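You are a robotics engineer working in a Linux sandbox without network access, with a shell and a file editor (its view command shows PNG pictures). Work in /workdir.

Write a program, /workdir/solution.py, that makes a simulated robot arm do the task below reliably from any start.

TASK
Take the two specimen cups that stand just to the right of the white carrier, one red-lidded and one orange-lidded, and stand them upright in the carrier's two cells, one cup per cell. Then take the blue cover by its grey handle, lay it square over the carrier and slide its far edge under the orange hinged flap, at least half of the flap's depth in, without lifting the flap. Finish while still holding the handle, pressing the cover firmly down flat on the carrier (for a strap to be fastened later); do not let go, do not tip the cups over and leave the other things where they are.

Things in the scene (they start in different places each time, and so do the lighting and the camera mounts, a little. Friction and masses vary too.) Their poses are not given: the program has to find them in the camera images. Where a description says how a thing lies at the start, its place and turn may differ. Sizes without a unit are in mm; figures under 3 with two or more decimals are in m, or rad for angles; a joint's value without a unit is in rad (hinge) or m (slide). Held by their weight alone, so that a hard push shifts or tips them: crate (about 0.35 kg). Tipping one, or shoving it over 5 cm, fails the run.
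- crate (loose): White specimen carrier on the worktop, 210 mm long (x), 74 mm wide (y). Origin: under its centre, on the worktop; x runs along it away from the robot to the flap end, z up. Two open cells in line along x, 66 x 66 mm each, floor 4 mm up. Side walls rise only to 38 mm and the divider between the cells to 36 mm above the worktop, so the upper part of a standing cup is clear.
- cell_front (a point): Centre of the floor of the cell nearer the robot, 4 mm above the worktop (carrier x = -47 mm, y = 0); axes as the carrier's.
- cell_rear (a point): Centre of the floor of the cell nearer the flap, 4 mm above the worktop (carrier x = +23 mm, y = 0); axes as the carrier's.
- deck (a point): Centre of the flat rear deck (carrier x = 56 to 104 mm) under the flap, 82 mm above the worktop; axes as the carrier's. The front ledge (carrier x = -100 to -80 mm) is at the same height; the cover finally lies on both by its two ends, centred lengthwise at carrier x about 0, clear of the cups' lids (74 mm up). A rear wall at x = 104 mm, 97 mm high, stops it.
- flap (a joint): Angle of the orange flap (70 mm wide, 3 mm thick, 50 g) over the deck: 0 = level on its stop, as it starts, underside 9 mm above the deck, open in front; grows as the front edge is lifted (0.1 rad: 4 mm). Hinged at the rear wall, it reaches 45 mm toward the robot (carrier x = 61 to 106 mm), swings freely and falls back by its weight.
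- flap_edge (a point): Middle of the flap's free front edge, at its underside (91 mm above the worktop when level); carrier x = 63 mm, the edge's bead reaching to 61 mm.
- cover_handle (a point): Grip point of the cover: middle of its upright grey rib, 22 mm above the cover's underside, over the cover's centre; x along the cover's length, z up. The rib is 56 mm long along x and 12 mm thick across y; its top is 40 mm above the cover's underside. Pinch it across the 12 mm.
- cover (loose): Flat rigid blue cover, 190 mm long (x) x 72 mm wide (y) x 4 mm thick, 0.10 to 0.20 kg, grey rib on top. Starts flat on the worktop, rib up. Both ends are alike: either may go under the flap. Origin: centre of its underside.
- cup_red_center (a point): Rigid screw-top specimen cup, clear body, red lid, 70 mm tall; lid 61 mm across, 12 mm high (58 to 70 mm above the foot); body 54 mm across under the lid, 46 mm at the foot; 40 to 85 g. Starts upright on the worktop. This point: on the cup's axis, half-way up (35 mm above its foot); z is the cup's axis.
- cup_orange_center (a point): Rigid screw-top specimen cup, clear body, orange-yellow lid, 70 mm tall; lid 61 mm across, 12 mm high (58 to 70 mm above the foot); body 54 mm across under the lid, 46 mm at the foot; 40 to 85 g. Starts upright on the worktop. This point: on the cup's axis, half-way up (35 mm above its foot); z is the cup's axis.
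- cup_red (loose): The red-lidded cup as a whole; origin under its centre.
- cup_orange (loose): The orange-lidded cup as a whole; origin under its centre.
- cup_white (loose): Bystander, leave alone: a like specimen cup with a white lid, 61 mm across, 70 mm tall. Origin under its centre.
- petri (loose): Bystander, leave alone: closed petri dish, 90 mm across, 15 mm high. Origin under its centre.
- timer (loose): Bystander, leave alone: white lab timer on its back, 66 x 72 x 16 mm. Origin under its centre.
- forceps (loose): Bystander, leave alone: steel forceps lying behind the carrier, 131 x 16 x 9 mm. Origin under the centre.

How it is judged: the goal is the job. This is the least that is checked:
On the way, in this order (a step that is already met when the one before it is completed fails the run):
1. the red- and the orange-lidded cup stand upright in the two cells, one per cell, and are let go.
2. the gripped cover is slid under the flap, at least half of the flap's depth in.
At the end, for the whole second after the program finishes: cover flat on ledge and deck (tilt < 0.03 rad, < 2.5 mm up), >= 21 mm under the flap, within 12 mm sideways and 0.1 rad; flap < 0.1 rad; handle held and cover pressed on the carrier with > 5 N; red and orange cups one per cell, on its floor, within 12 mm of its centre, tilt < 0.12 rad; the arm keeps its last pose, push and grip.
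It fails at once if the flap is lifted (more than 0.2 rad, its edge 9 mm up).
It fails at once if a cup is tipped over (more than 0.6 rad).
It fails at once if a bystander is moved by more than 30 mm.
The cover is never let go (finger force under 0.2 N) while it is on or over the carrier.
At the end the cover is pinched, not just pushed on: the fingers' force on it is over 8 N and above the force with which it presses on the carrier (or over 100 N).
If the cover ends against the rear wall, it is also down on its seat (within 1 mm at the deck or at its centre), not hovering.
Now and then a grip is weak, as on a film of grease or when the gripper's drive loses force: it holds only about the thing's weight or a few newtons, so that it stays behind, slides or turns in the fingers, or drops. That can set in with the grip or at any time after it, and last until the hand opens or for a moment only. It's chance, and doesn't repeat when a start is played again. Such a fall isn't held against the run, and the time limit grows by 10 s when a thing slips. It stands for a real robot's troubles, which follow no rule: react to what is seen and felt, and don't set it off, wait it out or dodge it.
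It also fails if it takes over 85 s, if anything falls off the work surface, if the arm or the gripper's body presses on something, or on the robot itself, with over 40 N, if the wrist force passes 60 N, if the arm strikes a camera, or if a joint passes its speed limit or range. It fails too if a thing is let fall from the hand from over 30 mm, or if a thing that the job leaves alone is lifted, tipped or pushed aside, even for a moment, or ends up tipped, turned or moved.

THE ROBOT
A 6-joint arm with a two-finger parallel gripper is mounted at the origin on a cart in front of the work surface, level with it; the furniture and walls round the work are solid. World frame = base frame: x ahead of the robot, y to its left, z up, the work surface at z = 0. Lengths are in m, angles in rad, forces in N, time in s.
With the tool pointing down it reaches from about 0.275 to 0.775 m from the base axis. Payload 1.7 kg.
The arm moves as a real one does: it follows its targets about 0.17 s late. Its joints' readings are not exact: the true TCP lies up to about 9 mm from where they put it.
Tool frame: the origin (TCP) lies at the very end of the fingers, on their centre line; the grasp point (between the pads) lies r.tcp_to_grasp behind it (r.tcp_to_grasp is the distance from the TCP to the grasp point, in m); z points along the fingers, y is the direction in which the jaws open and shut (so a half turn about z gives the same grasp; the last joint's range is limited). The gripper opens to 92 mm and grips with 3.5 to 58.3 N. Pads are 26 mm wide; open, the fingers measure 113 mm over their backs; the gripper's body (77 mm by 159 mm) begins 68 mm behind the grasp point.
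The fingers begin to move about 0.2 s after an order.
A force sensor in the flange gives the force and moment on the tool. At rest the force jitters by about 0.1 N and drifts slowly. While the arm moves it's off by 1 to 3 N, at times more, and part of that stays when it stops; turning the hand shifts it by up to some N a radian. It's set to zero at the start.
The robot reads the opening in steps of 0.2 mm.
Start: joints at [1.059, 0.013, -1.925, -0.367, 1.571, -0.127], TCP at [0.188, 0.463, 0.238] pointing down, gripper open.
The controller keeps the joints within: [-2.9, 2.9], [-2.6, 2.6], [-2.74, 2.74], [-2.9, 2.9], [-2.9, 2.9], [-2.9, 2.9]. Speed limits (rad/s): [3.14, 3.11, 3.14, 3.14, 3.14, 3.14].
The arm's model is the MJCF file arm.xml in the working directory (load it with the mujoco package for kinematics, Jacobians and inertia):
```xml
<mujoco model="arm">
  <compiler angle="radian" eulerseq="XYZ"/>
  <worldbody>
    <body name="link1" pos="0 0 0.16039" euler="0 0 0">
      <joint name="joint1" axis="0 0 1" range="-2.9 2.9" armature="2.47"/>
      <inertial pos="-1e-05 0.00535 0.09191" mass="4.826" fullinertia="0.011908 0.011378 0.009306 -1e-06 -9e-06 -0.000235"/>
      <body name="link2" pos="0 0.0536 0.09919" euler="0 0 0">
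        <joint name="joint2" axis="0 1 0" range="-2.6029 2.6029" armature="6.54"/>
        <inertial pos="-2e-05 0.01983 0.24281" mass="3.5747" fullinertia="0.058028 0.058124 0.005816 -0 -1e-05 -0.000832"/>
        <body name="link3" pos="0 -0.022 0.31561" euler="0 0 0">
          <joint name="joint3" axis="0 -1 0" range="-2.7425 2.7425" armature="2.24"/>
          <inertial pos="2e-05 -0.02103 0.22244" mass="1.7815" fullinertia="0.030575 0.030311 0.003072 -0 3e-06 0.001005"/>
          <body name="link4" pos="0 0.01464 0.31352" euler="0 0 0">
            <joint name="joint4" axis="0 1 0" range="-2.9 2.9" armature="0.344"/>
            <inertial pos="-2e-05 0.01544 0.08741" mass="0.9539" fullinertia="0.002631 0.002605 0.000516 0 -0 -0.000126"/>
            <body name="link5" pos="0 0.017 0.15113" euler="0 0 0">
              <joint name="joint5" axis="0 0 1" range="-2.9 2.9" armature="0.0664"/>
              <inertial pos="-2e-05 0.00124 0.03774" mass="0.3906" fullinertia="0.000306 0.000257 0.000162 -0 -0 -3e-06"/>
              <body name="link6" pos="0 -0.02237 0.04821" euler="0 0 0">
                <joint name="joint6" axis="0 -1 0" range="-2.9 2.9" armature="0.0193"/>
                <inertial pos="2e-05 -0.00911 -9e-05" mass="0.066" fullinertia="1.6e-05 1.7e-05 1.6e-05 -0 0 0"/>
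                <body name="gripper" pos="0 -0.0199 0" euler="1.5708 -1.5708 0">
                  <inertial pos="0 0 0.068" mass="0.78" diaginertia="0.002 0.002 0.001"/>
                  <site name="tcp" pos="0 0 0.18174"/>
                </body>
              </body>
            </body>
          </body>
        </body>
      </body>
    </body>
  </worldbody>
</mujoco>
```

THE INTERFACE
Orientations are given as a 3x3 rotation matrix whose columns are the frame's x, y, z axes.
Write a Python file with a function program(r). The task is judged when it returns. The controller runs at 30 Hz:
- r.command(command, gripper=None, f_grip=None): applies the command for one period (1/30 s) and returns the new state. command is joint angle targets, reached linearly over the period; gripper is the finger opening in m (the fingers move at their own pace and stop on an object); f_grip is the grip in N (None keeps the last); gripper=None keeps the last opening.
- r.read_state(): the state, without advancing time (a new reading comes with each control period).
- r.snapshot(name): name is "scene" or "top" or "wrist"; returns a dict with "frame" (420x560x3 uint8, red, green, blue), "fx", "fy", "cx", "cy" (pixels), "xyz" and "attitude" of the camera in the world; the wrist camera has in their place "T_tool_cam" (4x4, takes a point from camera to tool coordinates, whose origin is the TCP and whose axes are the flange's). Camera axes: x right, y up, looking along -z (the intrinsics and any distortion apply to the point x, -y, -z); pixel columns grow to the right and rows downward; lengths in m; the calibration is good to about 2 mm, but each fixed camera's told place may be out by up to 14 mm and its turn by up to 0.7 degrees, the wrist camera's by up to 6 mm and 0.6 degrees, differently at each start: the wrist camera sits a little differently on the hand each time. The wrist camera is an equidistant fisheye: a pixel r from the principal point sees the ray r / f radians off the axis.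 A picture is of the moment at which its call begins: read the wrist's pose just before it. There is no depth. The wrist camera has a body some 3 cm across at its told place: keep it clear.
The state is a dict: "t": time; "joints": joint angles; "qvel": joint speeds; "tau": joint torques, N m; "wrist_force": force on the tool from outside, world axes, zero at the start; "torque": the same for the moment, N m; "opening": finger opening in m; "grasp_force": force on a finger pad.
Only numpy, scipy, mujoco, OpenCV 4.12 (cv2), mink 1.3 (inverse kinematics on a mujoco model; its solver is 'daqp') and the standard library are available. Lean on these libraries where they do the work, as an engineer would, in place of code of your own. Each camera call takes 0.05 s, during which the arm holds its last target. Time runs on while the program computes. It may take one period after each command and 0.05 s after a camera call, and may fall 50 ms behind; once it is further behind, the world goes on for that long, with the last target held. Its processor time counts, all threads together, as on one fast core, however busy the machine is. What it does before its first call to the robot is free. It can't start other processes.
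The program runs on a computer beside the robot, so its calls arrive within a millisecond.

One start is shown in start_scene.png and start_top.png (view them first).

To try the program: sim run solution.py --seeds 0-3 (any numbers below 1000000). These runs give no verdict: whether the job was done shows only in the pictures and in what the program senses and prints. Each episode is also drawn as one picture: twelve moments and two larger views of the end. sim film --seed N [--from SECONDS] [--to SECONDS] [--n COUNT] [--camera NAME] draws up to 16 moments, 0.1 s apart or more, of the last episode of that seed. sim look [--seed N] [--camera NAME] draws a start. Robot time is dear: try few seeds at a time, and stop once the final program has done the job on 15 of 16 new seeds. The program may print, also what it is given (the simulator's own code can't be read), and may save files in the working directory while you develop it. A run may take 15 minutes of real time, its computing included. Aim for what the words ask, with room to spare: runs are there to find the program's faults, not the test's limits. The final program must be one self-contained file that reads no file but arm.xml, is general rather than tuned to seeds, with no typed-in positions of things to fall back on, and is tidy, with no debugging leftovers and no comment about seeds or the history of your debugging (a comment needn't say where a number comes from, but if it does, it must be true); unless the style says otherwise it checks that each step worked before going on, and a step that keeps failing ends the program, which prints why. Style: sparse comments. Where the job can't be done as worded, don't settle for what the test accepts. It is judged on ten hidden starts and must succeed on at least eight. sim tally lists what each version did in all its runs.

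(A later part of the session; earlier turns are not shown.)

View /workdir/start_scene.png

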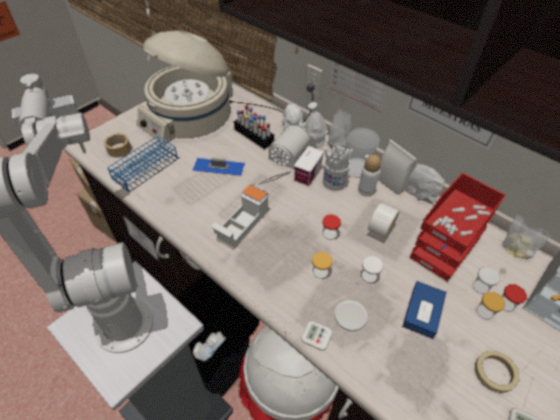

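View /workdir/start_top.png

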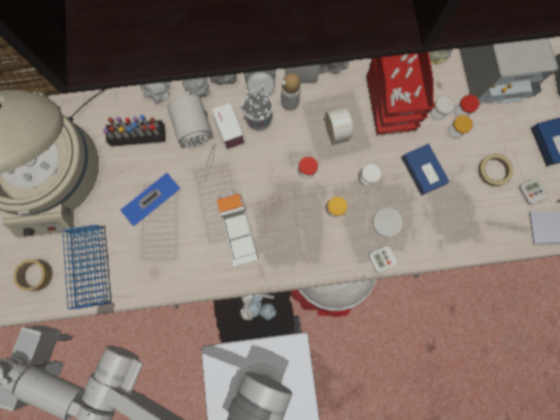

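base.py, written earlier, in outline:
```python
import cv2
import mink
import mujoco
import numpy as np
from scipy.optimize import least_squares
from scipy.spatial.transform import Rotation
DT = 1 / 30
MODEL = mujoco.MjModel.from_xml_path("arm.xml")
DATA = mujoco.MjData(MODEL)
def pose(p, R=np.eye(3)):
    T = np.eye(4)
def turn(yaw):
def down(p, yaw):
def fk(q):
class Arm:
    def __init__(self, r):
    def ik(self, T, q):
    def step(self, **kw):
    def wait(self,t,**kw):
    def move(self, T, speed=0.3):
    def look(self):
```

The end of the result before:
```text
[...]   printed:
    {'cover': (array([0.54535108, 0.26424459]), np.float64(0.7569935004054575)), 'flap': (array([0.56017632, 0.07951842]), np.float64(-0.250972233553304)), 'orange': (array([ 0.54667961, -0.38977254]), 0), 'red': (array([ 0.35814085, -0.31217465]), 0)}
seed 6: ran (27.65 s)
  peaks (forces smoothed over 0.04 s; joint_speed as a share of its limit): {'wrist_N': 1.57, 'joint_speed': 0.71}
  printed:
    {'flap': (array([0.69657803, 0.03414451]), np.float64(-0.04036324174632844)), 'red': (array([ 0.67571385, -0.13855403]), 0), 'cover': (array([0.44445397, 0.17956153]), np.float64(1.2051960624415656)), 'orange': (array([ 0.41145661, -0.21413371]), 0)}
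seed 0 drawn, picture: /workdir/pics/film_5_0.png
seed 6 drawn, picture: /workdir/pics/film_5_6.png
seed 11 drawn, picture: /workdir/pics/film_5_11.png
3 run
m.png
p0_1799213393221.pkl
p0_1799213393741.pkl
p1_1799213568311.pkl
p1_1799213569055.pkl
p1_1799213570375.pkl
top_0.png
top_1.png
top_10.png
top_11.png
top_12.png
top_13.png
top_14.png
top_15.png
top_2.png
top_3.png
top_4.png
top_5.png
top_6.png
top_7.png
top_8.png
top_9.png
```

```bash
cd /workdir; python3 - <<'E'
import cv2,numpy as np,pickle,glob
for k,f in enumerate(sorted(glob.glob('d/p1_*'))):
    p=pickle.load(open(f,'rb')); ims=[v['frame'][...,::-1] for v in p['views']]
    print(p['o']['flap'])
    ims=ims+[ims[0]*0]*(20-len(ims))
    cv2.imwrite(f'd/m{k}.png',np.vstack([np.hstack(ims[i*4:i*4+4]) for i in range(5)]))
E
```

View /workdir/d/m0.png

View /workdir/pics/film_5_0.png

```text
(array([0.56017632, 0.07951842]), np.float64(-0.250972233553304))
(array([ 0.69925618, -0.10918596]), np.float64(-0.2637126903244338))
(array([0.69657803, 0.03414451]), np.float64(-0.04036324174632844))
```

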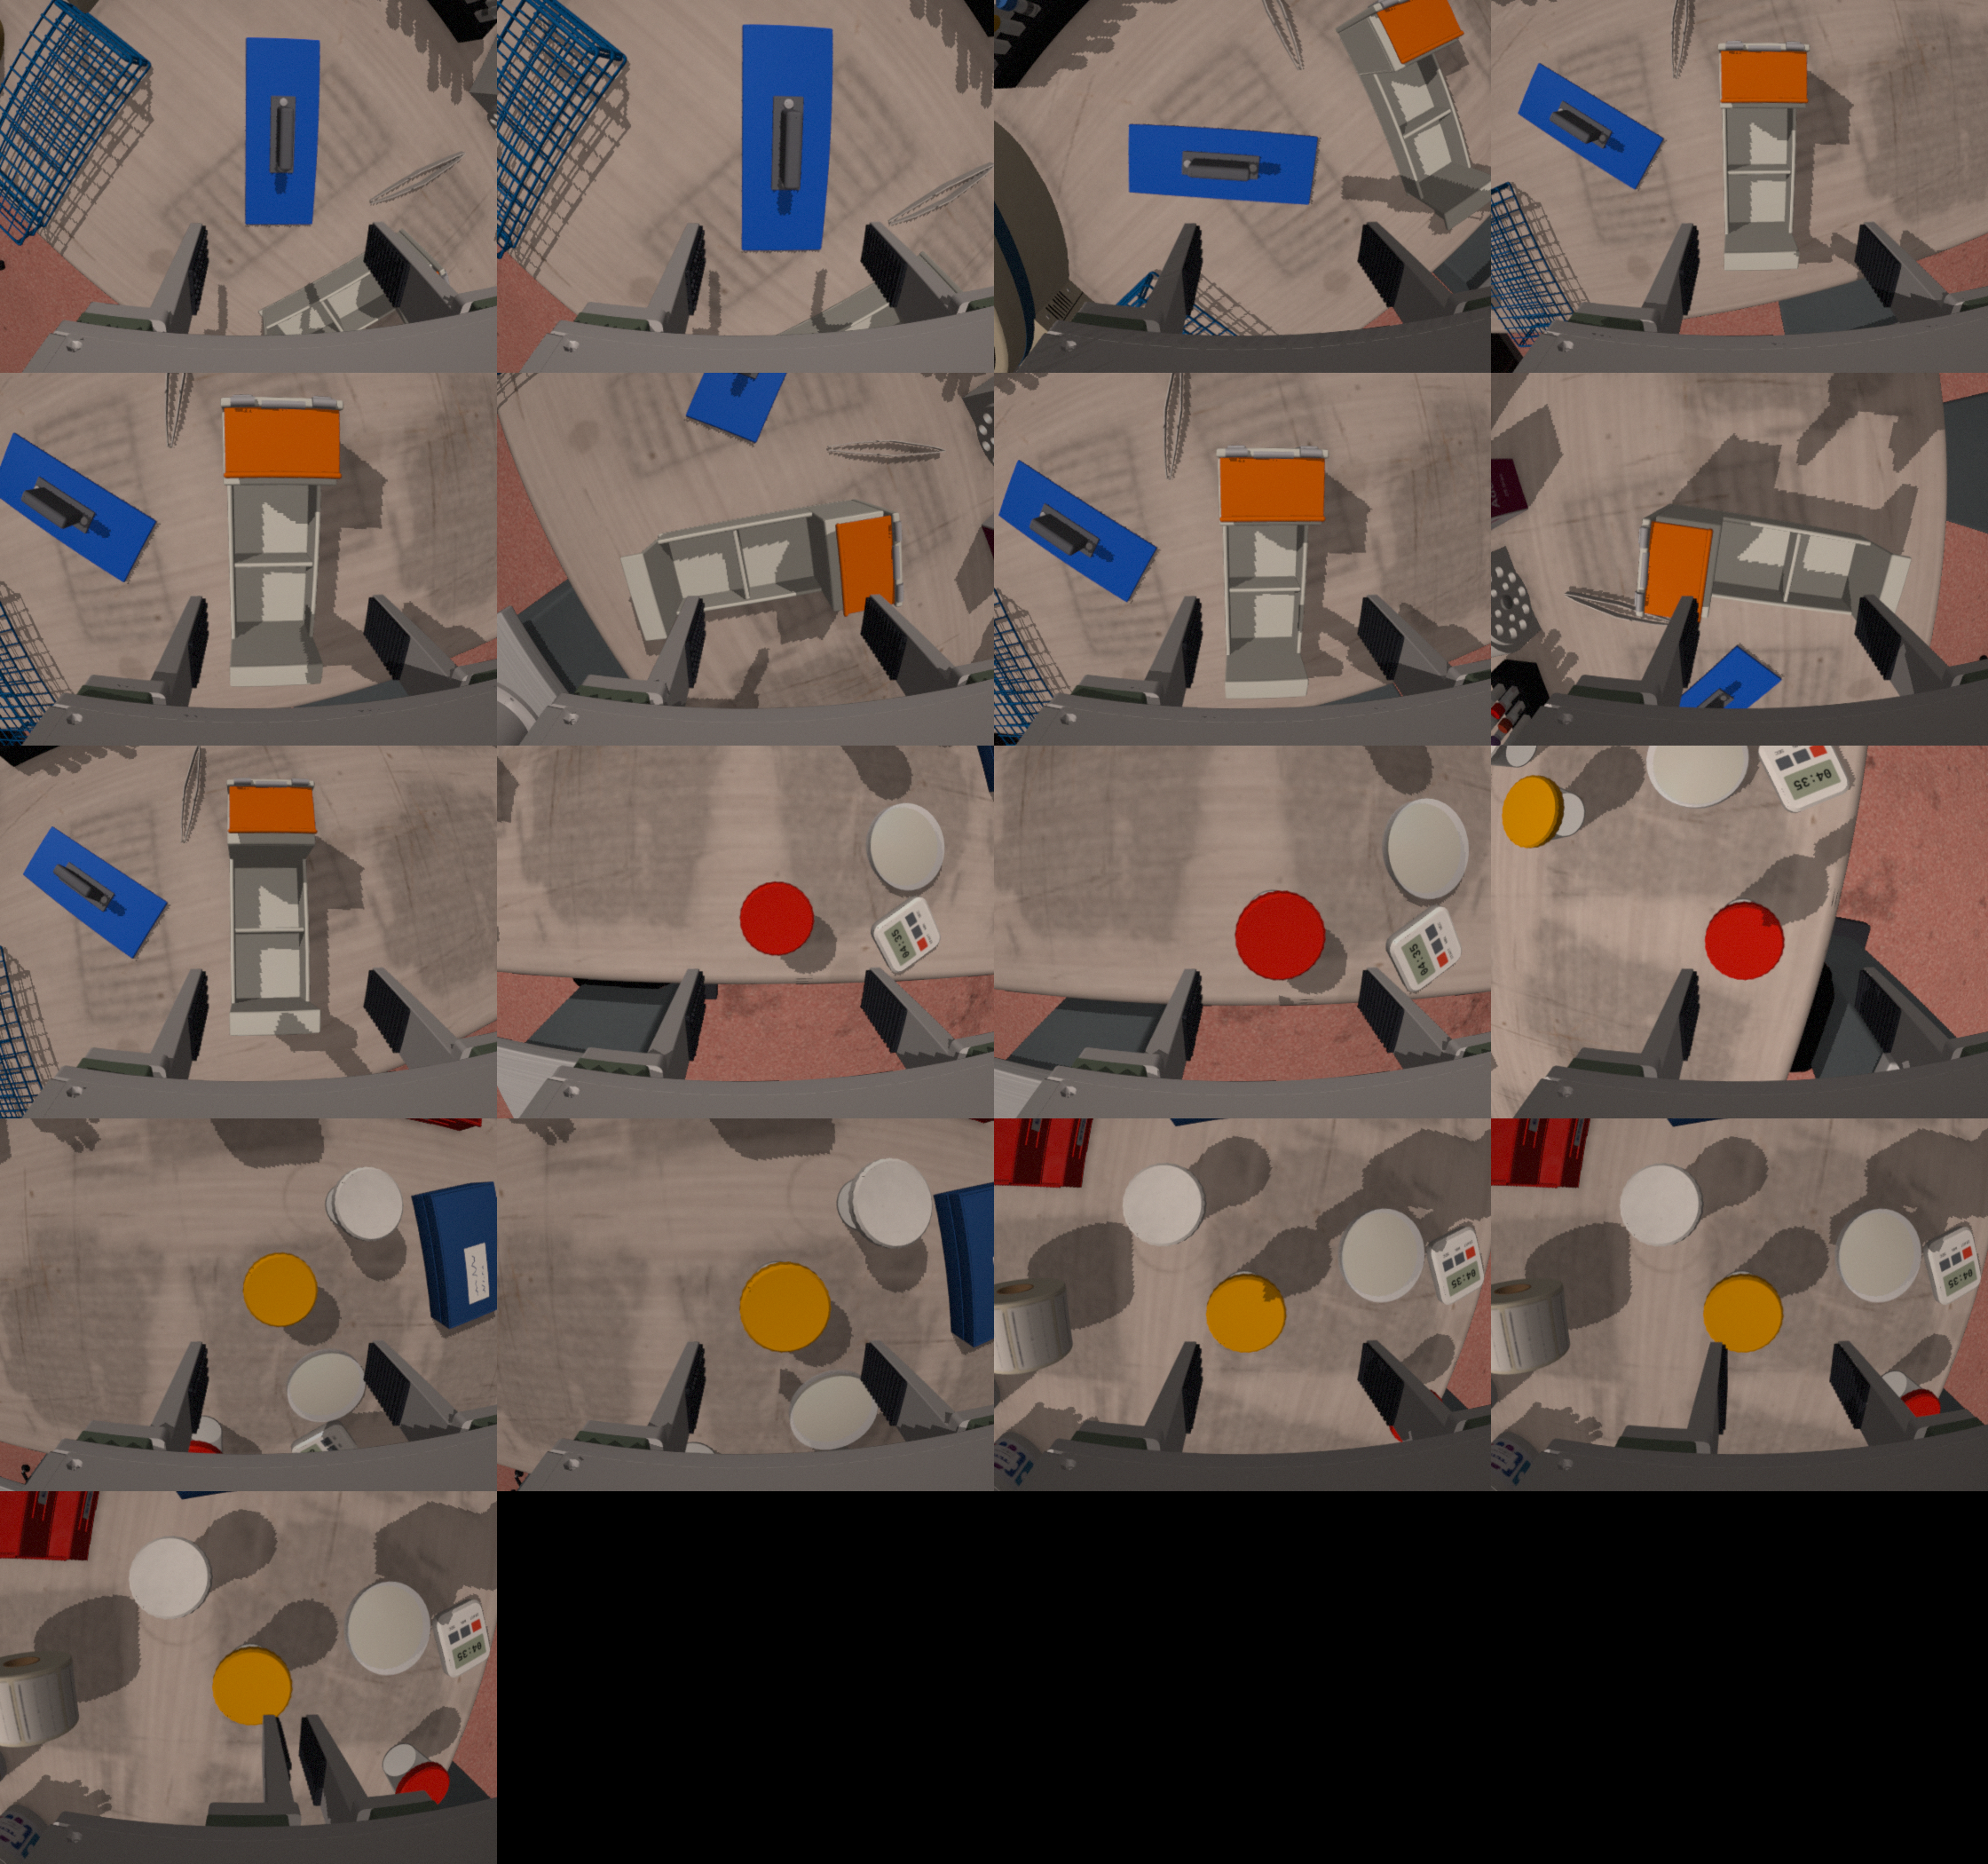

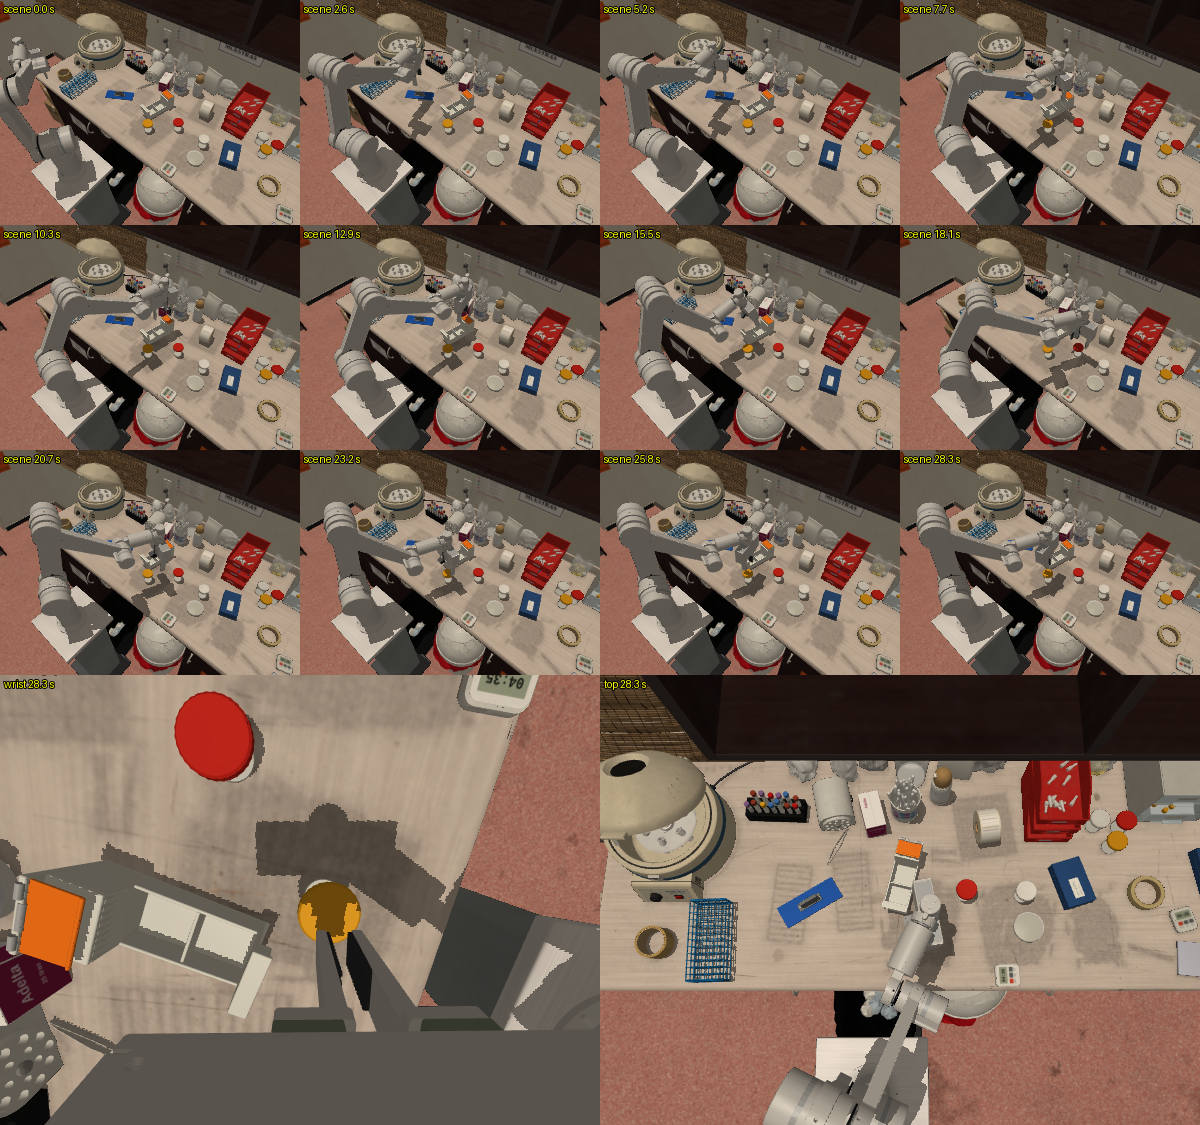

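```bash
cd /workdir; python3 - <<'E'
import cv2,numpy as np,pickle,glob
P=[pickle.load(open(f,'rb')) for f in sorted(glob.glob('d/p1_*'))]
rows=[]
for p in P:
    v=p['views']
    rows.append(np.hstack([v[4]['frame'][10:380,200:440],v[8]['frame'][10:380,200:440],v[7]['frame'][10:380,130:530]])[...,::-1])
cv2.imwrite('d/m.png',cv2.resize(np.vstack(rows),None,fx=1.8,fy=1.8,interpolation=cv2.INTER_CUBIC))
import base
for p in P:
    L=p['log']; 
    for v in p['views'][:9]:
        t=v['state']['t']; i=np.argmin([abs(s['t']-t) for q,s in L]); q,s=L[i]
        print(np.round((s['joints']-q)*1000,2), np.round((base.fk(s['joints'])-base.fk(q))[:3,3]*1000,2), np.round(s['wrist_force'],2))
    print()
E
```

View /workdir/d/m.png

```text
[ 0.53 -0.82 -0.73 -0.45  0.02  0.04] [-0.23  0.26  0.25] [-0.97  0.26  0.97]
[-0.02 -1.16  0.57  0.38 -0.01  0.01] [0.33 0.1  0.87] [-0.37  0.05  0.58]
[-0.02  0.54 -0.5  -0.52 -0.02 -0.24] [-0.12 -0.06 -0.46] [-1.09  3.15  0.23]
[ 0.66  1.16  0.85 -0.09  0.02  0.43] [ 0.2   0.34 -0.14] [-2.19  1.73  0.71]
[ 0.21 -1.52  0.48  0.63  0.02  0.12] [0.24 0.12 0.82] [-1.81  1.97  0.82]
[-0.14 -0.06 -0.51 -0.56 -0.01  0.04] [-0.07 -0.08 -0.09] [-0.41 -0.99  0.39]
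[-0.13  0.   -0.08 -0.11  0.01 -0.25] [ 0.   -0.06 -0.02] [-1.35  1.1   0.16]
[-0.11 -0.01  0.11  0.2   0.01 -0.05] [ 0.01 -0.05  0.02] [ 0.09  3.72 -0.52]
[-0.37  0.51  0.6   0.51 -0.19  0.26] [ 0.17 -0.19 -0.1 ] [-2.56  1.76  0.34]

[ 0.37 -0.64 -0.54  0.08  0.   -0.03] [-0.23  0.16  0.1 ] [  2.72 -11.55  -0.79]
[-0.02 -1.36  0.57  0.07  0.01  0.01] [0.44 0.09 1.  ] [  2.26 -11.38  -0.1 ]
[-0.03  0.57 -0.49 -0.51 -0.01  0.24] [-0.13 -0.05 -0.45] [ 3.83 -2.65 -0.78]
[ 0.71 -0.81 -0.54 -0.06  0.01 -0.13] [-0.06  0.47  0.26] [ 4.51 -6.38 -0.33]
[-0.   -1.04  0.7   0.45 -0.01 -0.  ] [ 0.3  -0.08  0.88] [ 6.   -6.73 -0.12]
[-0.   -0.09 -0.51 -0.51  0.01  0.27] [-0.06  0.02 -0.08] [-0.38 -0.77  0.1 ]
[ 0.   -0.02 -0.09 -0.13  0.   -0.26] [-0.    0.   -0.01] [ 5.56 -6.77 -0.7 ]
[-0.02 -0.02  0.13  0.23  0.03 -0.05] [-0.   -0.01  0.03] [ -2.29 -13.52  -0.26]
[ 0.1   0.55  0.58  0.47 -0.19  0.28] [ 0.1  -0.01 -0.18] [ 4.95 -7.98  1.81]

[ 0.69 -0.77 -0.47  0.14  0.02  0.05] [-0.27  0.27  0.13] [-0.72 -0.15 -0.97]
[-0.03 -1.78  0.65  0.12  0.01  0.01] [0.55 0.13 1.08] [-0.12 -0.13  0.22]
[-0.02  0.57 -0.5  -0.51  0.   -0.26] [-0.14 -0.04 -0.39] [ 1.14 -5.04 -0.32]
[ 0.75 -1.34 -0.84 -0.08 -0.01  0.25] [-0.23  0.47  0.42] [ 1.71 -3.35  0.37]
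[-0.06 -1.14  0.68  0.44  0.01  0.07] [ 0.33 -0.04  0.92] [ 1.95 -4.43  0.86]
[-0.15 -0.08 -0.52 -0.52  0.01  0.04] [-0.07 -0.09 -0.09] [-1.26 -0.26 -0.1 ]
[-0.15 -0.   -0.12 -0.14  0.01 -0.26] [-0.01 -0.09 -0.03] [ 1.13 -3.96  0.16]
[-0.13 -0.02  0.12  0.22 -0.   -0.06] [ 0.   -0.08  0.03] [-1.01 -7.99 -0.67]
[ 0.18  0.53  0.59  0.43 -0.23  0.28] [ 0.11  0.05 -0.15] [ 2.16 -4.16  2.41]
```

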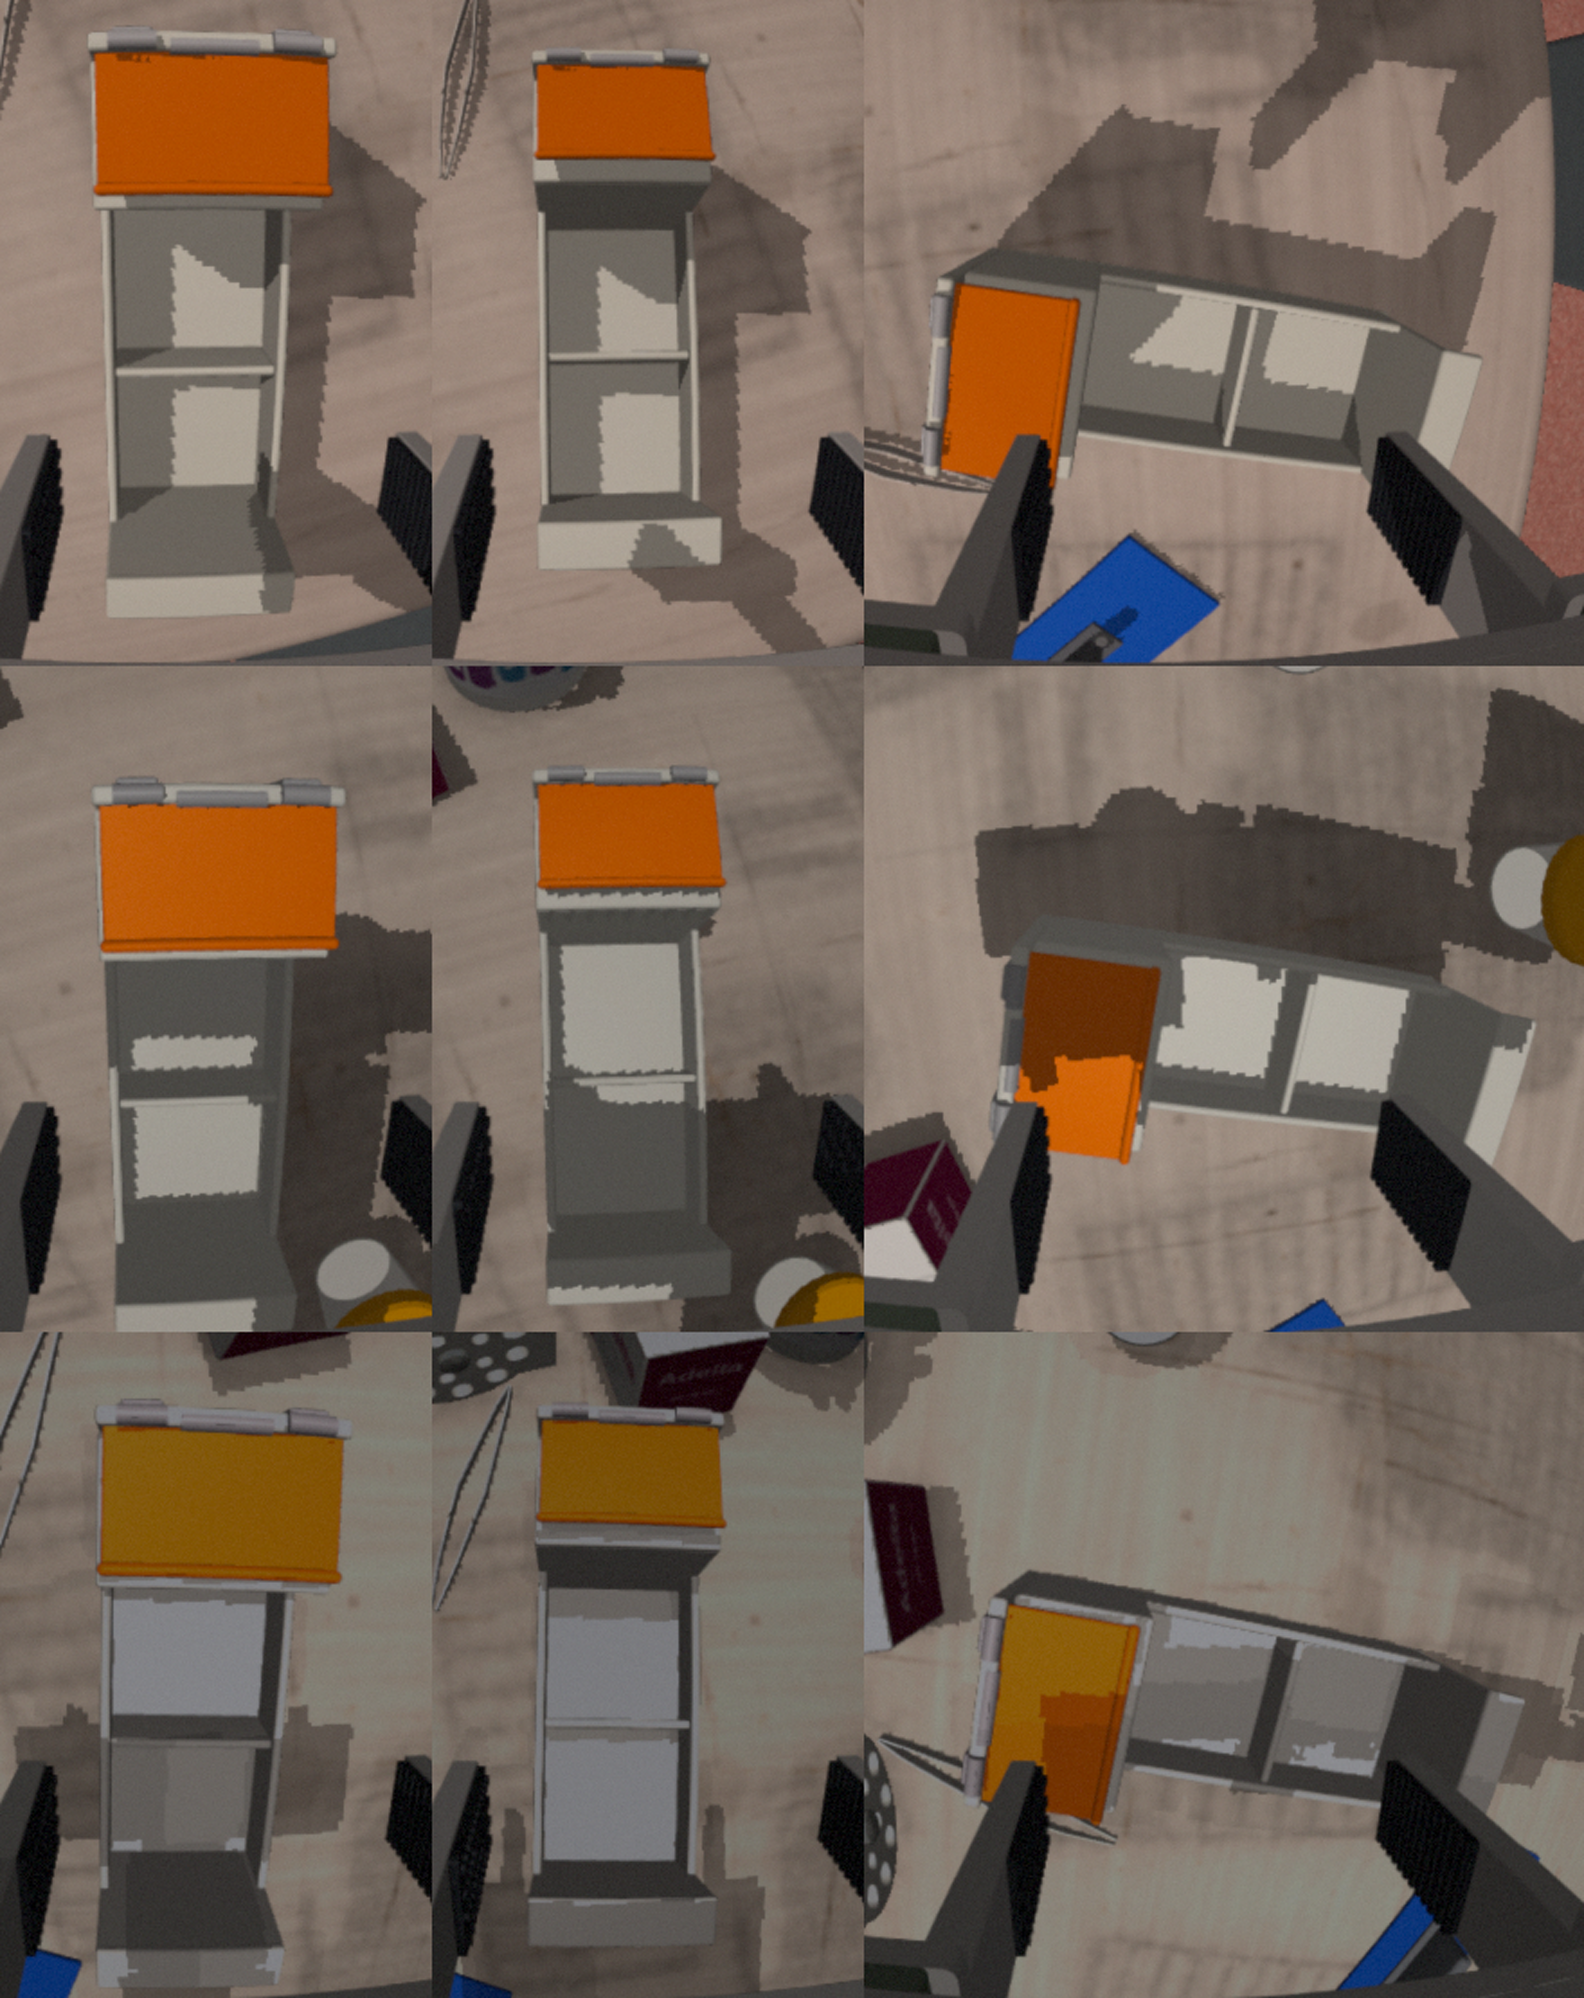

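```bash
cd /workdir; cat > vis.py <<'E'
from base import *
import itertools
from scipy.ndimage import gaussian_filter1d, map_coordinates
def box(x,y,z): return np.array(list(itertools.product(x,y,z)),float)
A=np.linspace(0,2*np.pi,32,endpoint=False)
def shapes(r=0.0305,bz=0.093,fw=0.035,zt=0.070,cw=0.036):
    lid=np.array([(r*np.cos(a),r*np.sin(a),z) for a in A for z in (0.058,zt)])
    flap=np.vstack([box((0.063,0.104),(-fw,fw),(0.091,0.094)),[(0.063+0.002*np.cos(a),y,bz+0.002*np.sin(a)) for a in A[::4] for y in (-fw,fw)]])
    return dict(red=lid,orange=lid,flap=flap,cover=box((-0.095,0.095),(-cw,cw),(0,0.004)))
def rays(v,uv,k=(0,0,0)):
    d=(uv-[v['cx']+k[1],v['cy']+k[2]])/(v['fx']*(1+k[0])); th=np.hypot(*d.T)[:,None]
    return d*np.tan(th)/th
def pixels(v,P):
    n=np.c_[P[:,0],-P[:,1]]; rho=np.hypot(*n.T)[:,None]
    return n/rho*np.arctan2(rho,-P[:,2:])*v['fx']+[v['cx'],v['cy']]
def apply(T,P): return P@T[:3,:3].T+T[:3,3]
def exp(x): return pose(x[:3],cv2.Rodrigues(np.array(x[3:6]))[0])
def handmask(v):
    m=np.zeros((420,560),'u1'); o=v['state']['opening']/2; Ti=np.linalg.inv(v['T_tool_cam'])
    for s in (-1,1):
        p=pixels(v,apply(Ti,box((-.02,.02),(s*(o-.007),s*(o+.018)),(-.07,.005))))
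        cv2.fillConvexPoly(m,cv2.convexHull(p.astype('i4')),1)
    m[360:]=1; m[:4]=1;m[:,:4]=1;m[:,-4:]=1
    return m
def outline(v,name,uv):
    im=v['frame'].astype('f4'); hsv=cv2.cvtColor(im/255,cv2.COLOR_RGB2HSV); h=(hsv[...,0]+60)%360-60
    lo,hi=dict(red=(-20,14),orange=(16,70),flap=(10,60),cover=(195,250))[name]
    m=((h>lo)&(h<hi)&(hsv[...,1]>0.6)&(hsv[...,2]>0.12)).astype('u1')
    cs=[c[:,0].astype(float) for c in cv2.findContours(m,cv2.RETR_EXTERNAL,cv2.CHAIN_APPROX_NONE)[0] if cv2.contourArea(c)>1200]
    if not cs: return None
    c=min(cs,key=lambda c:np.linalg.norm(c.mean(0)-uv))
    if np.linalg.norm(c.mean(0)-uv)>70: return None
    c=gaussian_filter1d(c,2,axis=0,mode='wrap'); t=np.roll(c,-2,0)-np.roll(c,2,0)
    n=np.c_[-t[:,1],t[:,0]]/(np.hypot(*t.T)[:,None]+1e-9)
    keep=handmask(v)[c[:,1].astype(int),c[:,0].astype(int)]==0
    c,n=c[keep][::4],n[keep][::4]
    ch=(im[...,2]-im[...,0]) if name=='cover' else im[...,0]-im[...,2]
    s=np.linspace(-2.5,3.5,13); P=c[:,None]+s[None,:,None]*n[:,None]
    pr=map_coordinates(ch,[P[...,1],P[...,0]],order=1)
    a,b=pr[:,:2].mean(1,keepdims=True),pr[:,-2:].mean(1,keepdims=True)
    w=np.clip((pr-b)/np.maximum(a-b,1),0,1)
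    return c+n*(s[0]-0.25+0.5*w.sum(1))[:,None]
def dist(xy,P):
    H=cv2.convexHull((np.c_[P[:,0],-P[:,1]]/-P[:,2:]).astype('f4'),returnPoints=False)[:,0]
    H=(np.c_[P[:,0],-P[:,1]]/-P[:,2:])[H]
    e=np.roll(H,-1,0)-H; n=np.c_[e[:,1],-e[:,0]]/np.hypot(*e.T)[:,None]
    return (xy@n.T-(n*H).sum(1)).max(1)
E
cat > t2.py <<'E'
from vis import *
import pickle,glob,time,sys
np.set_printoptions(precision=2,suppress=True,linewidth=160)
names=['red','orange','flap','cover']
def run(p,free,use=None,draw=None):
    o=p['o']; x0=[]
    for n in names:
        c,y=o[n]
        if n=='flap': c=c-0.083*np.array([np.cos(y),np.sin(y)])
        x0+=[*c,y]
    x0=np.r_[np.zeros(12),x0,np.zeros(8)]
    sig=np.r_[[.003]*3,[.006]*3,[.005]*6,[.05,.05,.3]*4,np.array([.01,3,3])*(1 if 'k' in free else 1e-4),np.array([.001]*5)*(1 if 's' in free else 1e-4)]
    def cam(x,v): 
        T=v['T_tool_cam']; return fk(v['state']['joints']+x[6:12])@pose(x[:3])@T@exp([0,0,0,*x[3:6]])
    def obj(x,n): i=12+3*names.index(n); return pose([x[i],x[i+1],0],turn(x[i+2]))
    S=shapes(); obs=[]
    for iv,v in enumerate(p['views'][:15]):
        if use and iv not in use: continue
        for n in names:
            P=apply(np.linalg.inv(cam(x0,v))@obj(x0,n),S[n]); uv=pixels(v,P.mean(0)[None])[0]
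            if not(40<uv[0]<520 and 30<uv[1]<330): continue
            c=outline(v,n,uv)
            if c is None or len(c)<20: continue
            if n=='flap':
                T=np.linalg.inv(obj(x0,n))@cam(x0,v); d=rays(v,c); d=np.c_[d[:,0],-d[:,1],-np.ones(len(d))]@T[:3,:3].T
                X=(T[:3,3]+d*((0.094-T[2,3])/d[:,2:]))[:,0]; c=c[X<X.min()+0.034]
            obs.append((iv,v,n,c))
    def parts(x):
        S=shapes(*(np.array([.0305,.093,.035,.070,.036])+x[27:]))
        out=[]
        for iv,v,n,c in obs:
            xy=rays(v,c,x[24:27]); out.append(dist(xy,apply(np.linalg.inv(cam(x,v))@obj(x,n),S[n]))*v['fx']/(1+0.7*(xy**2).sum(1)))
        return out
    def f(u,sc):
        r=np.concatenate(parts(x0+u*sig)); return np.r_[0.3*r/np.sqrt(1+abs(r)/sc),u]
    t=time.time(); u=np.zeros(len(x0))
    for sc in (20,1): u=least_squares(f,u,args=(sc,),max_nfev=10,diff_step=None).x
    x=x0+u*sig; R=parts(x)
    print(free,'rms %.2f med %.2f'%(np.sqrt(np.mean(np.concatenate(R)**2)),np.median(abs(np.concatenate(R)))),'t%.1f'%(time.time()-t),'cam',x[:6]*1e3,'dq',x[6:12]*1e3,'k',x[24:27]*[100,1,1],'s',x[27:]*1e3)
    # where the arm must be told to go
    out=[]
    for n,iv in (('red',10),('orange',13),('flap',4),('cover',1)):
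        q=p['views'][iv]['state']['joints']; E=fk(q)@np.linalg.inv(fk(q+x[6:12])); T=E@obj(x,n); out+=[*T[:3,3]*1e3]
    print('    ',np.array(out),obj(x,'flap')[1,0].round(4))
    if draw:
        print('    ',[(iv,n[0],round(float(np.median(r)),2),round(float(np.std(r)),2)) for (iv,v,n,c),r in zip(obs,R)])
        ims=[]
        for iv in (4,7,8,1):
            v=p['views'][iv]; im=cv2.resize(v['frame'][...,::-1],None,fx=2,fy=2,interpolation=cv2.INTER_CUBIC)
            for jv,_,n,c in obs:
                if jv==iv:
                    for a in c: cv2.circle(im,tuple(np.round(a*2+.5).astype(int)),1,(0,255,0))
            T=np.linalg.inv(cam(x,v))@obj(x,'flap'); s=np.linspace(0,1,15)[:,None]
            for a,b in [((-.1,-.037,.082),(-.1,.037,.082)),((-.08,-.037,.082),(-.08,.037,.082)),((.056,-.037,.082),(.056,.037,.082)),((-.08,.037,.038),(.056,.037,.038)),((-.08,-.037,.038),(.056,-.037,.038)),((-.012,-.033,.036),(-.012,.033,.036))]:
                for a in pixels(v,apply(T,np.array(a)*s+np.array(b)*(1-s))): cv2.circle(im,tuple(np.round(a*2+.5).astype(int)),1,(0,0,255))
            ims.append(im[:760,300:900] if iv!=7 else im[:760,200:1000])
        return np.hstack(ims[:3])
if __name__=='__main__':
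  ims=[]
  for f in sorted(glob.glob('d/p1_*')):
    p=pickle.load(open(f,'rb'))
    run(p,'');ims.append(run(p,'ks',draw=1));run(p,'s');print()
  cv2.imwrite('d/m.png',np.vstack(ims))
E
python3 t2.py
```

View /workdir/d/m.png

```text
 rms 0.88 med 0.37 t1.4 cam [ 6.79 -1.39 -1.77 -1.37  3.99  2.91] dq [-0.12  5.65 -2.83 -2.    1.78 -1.  ] k [0. 0. 0.] s [-0.  0. -0. -0. -0.]
     [ 378.2  -315.3     3.48  568.31 -393.69    4.79  497.05   97.54    3.66  585.87  287.51    4.52] -0.2335
ks rms 0.39 med 0.21 t1.3 cam [ 4.75 -0.29  0.1   0.13  2.45  2.43] dq [-0.12  6.66 -3.66  0.11  1.29 -0.89] k [-0.49  1.64  0.71] s [-0.92  0.81 -0.51 -0.98 -0.49]
     [ 378.14 -315.47    4.77  568.01 -393.76    6.34  496.52   97.69    4.98  585.32  287.06    6.08] -0.2331
     [(0, 'c', 0.04, 0.23), (1, 'c', 0.13, 0.3), (2, 'f', -0.29, 0.66), (2, 'c', -0.06, 0.25), (3, 'f', 0.03, 0.28), (3, 'c', -0.24, 0.14), (4, 'f', 0.17, 0.35), (4, 'c', -0.39, 0.22), (5, 'f', -0.5, 0.09), (6, 'f', 0.39, 0.3), (6, 'c', -0.33, 0.24), (7, 'f', -0.02, 0.09), (8, 'f', -0.71, 0.48), (8, 'c', 0.01, 0.46), (9, 'r', -0.19, 0.3), (10, 'r', -0.15, 0.37), (11, 'r', -0.23, 0.53), (11, 'o', -0.12, 0.32), (12, 'o', 0.07, 0.26), (13, 'o', 0.07, 0.35), (14, 'o', -0.03, 0.48)]
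s rms 0.41 med 0.22 t1.7 cam [ 5.34 -0.58 -0.99  1.54  6.11  3.14] dq [-0.14  6.33 -3.56 -0.79  2.38 -0.7 ] k [-0.  0.  0.] s [-0.88  0.8  -0.44 -0.89 -0.47]
     [ 378.14 -315.43    4.36  568.02 -393.74    5.85  496.58   97.63    4.58  585.32  287.12    5.59] -0.2331

 rms 0.93 med 0.42 t1.6 cam [ 4.53 -2.29 -0.08  0.7  -6.5  -3.89] dq [-0.06  9.01 -2.79 -1.36 -2.71  1.22] k [ 0. -0.  0.] s [-0.  0. -0. -0. -0.]
     [ 573.95 -276.71    6.68  454.98 -145.88    5.11  608.05  -86.31    6.47  549.2   194.99    6.15] -0.242
ks rms 0.44 med 0.22 t1.4 cam [ 3.27 -2.14  2.03  1.   -2.52 -2.78] dq [-0.07  8.08 -3.65 -0.02  0.14  1.17] k [-0.23 -1.59  0.6 ] s [-0.77  0.79 -0.44 -1.04 -0.35]
     [ 573.7  -276.68    6.75  454.94 -146.06    5.29  607.85  -86.48    6.54  548.86  195.14    6.23] -0.2406
     [(0, 'c', -0.01, 0.21), (1, 'c', 0.01, 0.21), (2, 'c', -0.24, 0.15), (3, 'r', -0.32, 0.27), (3, 'f', -0.0, 0.32), (3, 'c', 0.01, 0.62), (4, 'f', 0.17, 0.35), (5, 'f', -0.6, 0.38), (6, 'f', 0.47, 0.35), (7, 'f', 0.05, 0.42), (8, 'r', -0.27, 0.3), (8, 'f', -0.39, 0.41), (9, 'r', -0.02, 0.51), (9, 'f', -0.18, 0.63), (10, 'r', 0.03, 0.55), (11, 'r', -0.02, 0.34), (12, 'r', -0.19, 0.26), (12, 'o', 0.16, 0.4), (13, 'r', -0.25, 0.29), (13, 'o', 0.18, 0.48), (14, 'o', 0.01, 0.36)]
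s rms 0.45 med 0.24 t1.4 cam [ 3.64 -1.82  1.46  2.08 -5.6  -3.29] dq [-0.08  7.76 -3.89 -0.15 -0.76  1.03] k [-0. -0.  0.] s [-0.75  0.82 -0.41 -1.1  -0.36]
     [ 573.69 -276.64    6.63  454.94 -146.05    5.21  607.89  -86.44    6.43  548.93  195.12    6.14] -0.2412

 rms 1.77 med 0.47 t1.6 cam [ 2.42 -2.29  2.71 -1.67 -3.82 -4.09] dq [-0.12  9.05 -2.89 -3.56  1.05  1.71] k [ 0. -0.  0.] s [-0.  0.  0. -0. -0.]
     [ 681.37 -136.96    6.89  416.52 -212.65    4.63  611.44   39.4     6.11  462.04  199.99    4.9 ] -0.0659
ks rms 1.51 med 0.26 t1.4 cam [ 1.2  -1.51  3.21 -0.34 -1.26 -2.7 ] dq [-0.1   8.37 -4.05 -1.16  0.25  1.34] k [ 0.21 -0.24  0.55] s [-0.89  0.84 -0.36 -1.07 -0.49]
     [ 681.38 -136.9     7.46  416.58 -212.87    5.27  611.27   39.4     6.68  461.78  199.53    5.58] -0.065
     [(0, 'c', 0.05, 0.27), (1, 'c', 0.16, 0.26), (2, 'c', -0.13, 0.25), (3, 'r', -0.37, 0.32), (3, 'f', 0.04, 0.23), (3, 'c', -1.15, 7.0), (4, 'f', 0.07, 0.37), (5, 'f', -0.52, 0.29), (5, 'c', -0.68, 0.42), (6, 'r', -0.3, 0.34), (6, 'f', 0.27, 0.34), (7, 'f', 0.04, 0.42), (8, 'r', -0.43, 0.43), (8, 'f', -0.36, 0.37), (9, 'r', -0.16, 0.34), (9, 'f', 0.28, 0.93), (10, 'r', 0.05, 0.39), (11, 'r', -0.15, 0.4), (12, 'o', 0.04, 0.4), (13, 'o', 0.2, 0.4), (14, 'o', -0.04, 0.39)]
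s rms 1.51 med 0.26 t1.6 cam [ 1.15 -1.45  3.94  0.68 -1.72 -2.67] dq [-0.12  8.51 -3.98 -1.63  0.31  1.24] k [ 0. -0.  0.] s [-0.91  0.81 -0.39 -1.1  -0.49]
     [ 681.39 -136.9     7.43  416.58 -212.86    5.21  611.23   39.39    6.64  461.78  199.53    5.51] -0.0649
```

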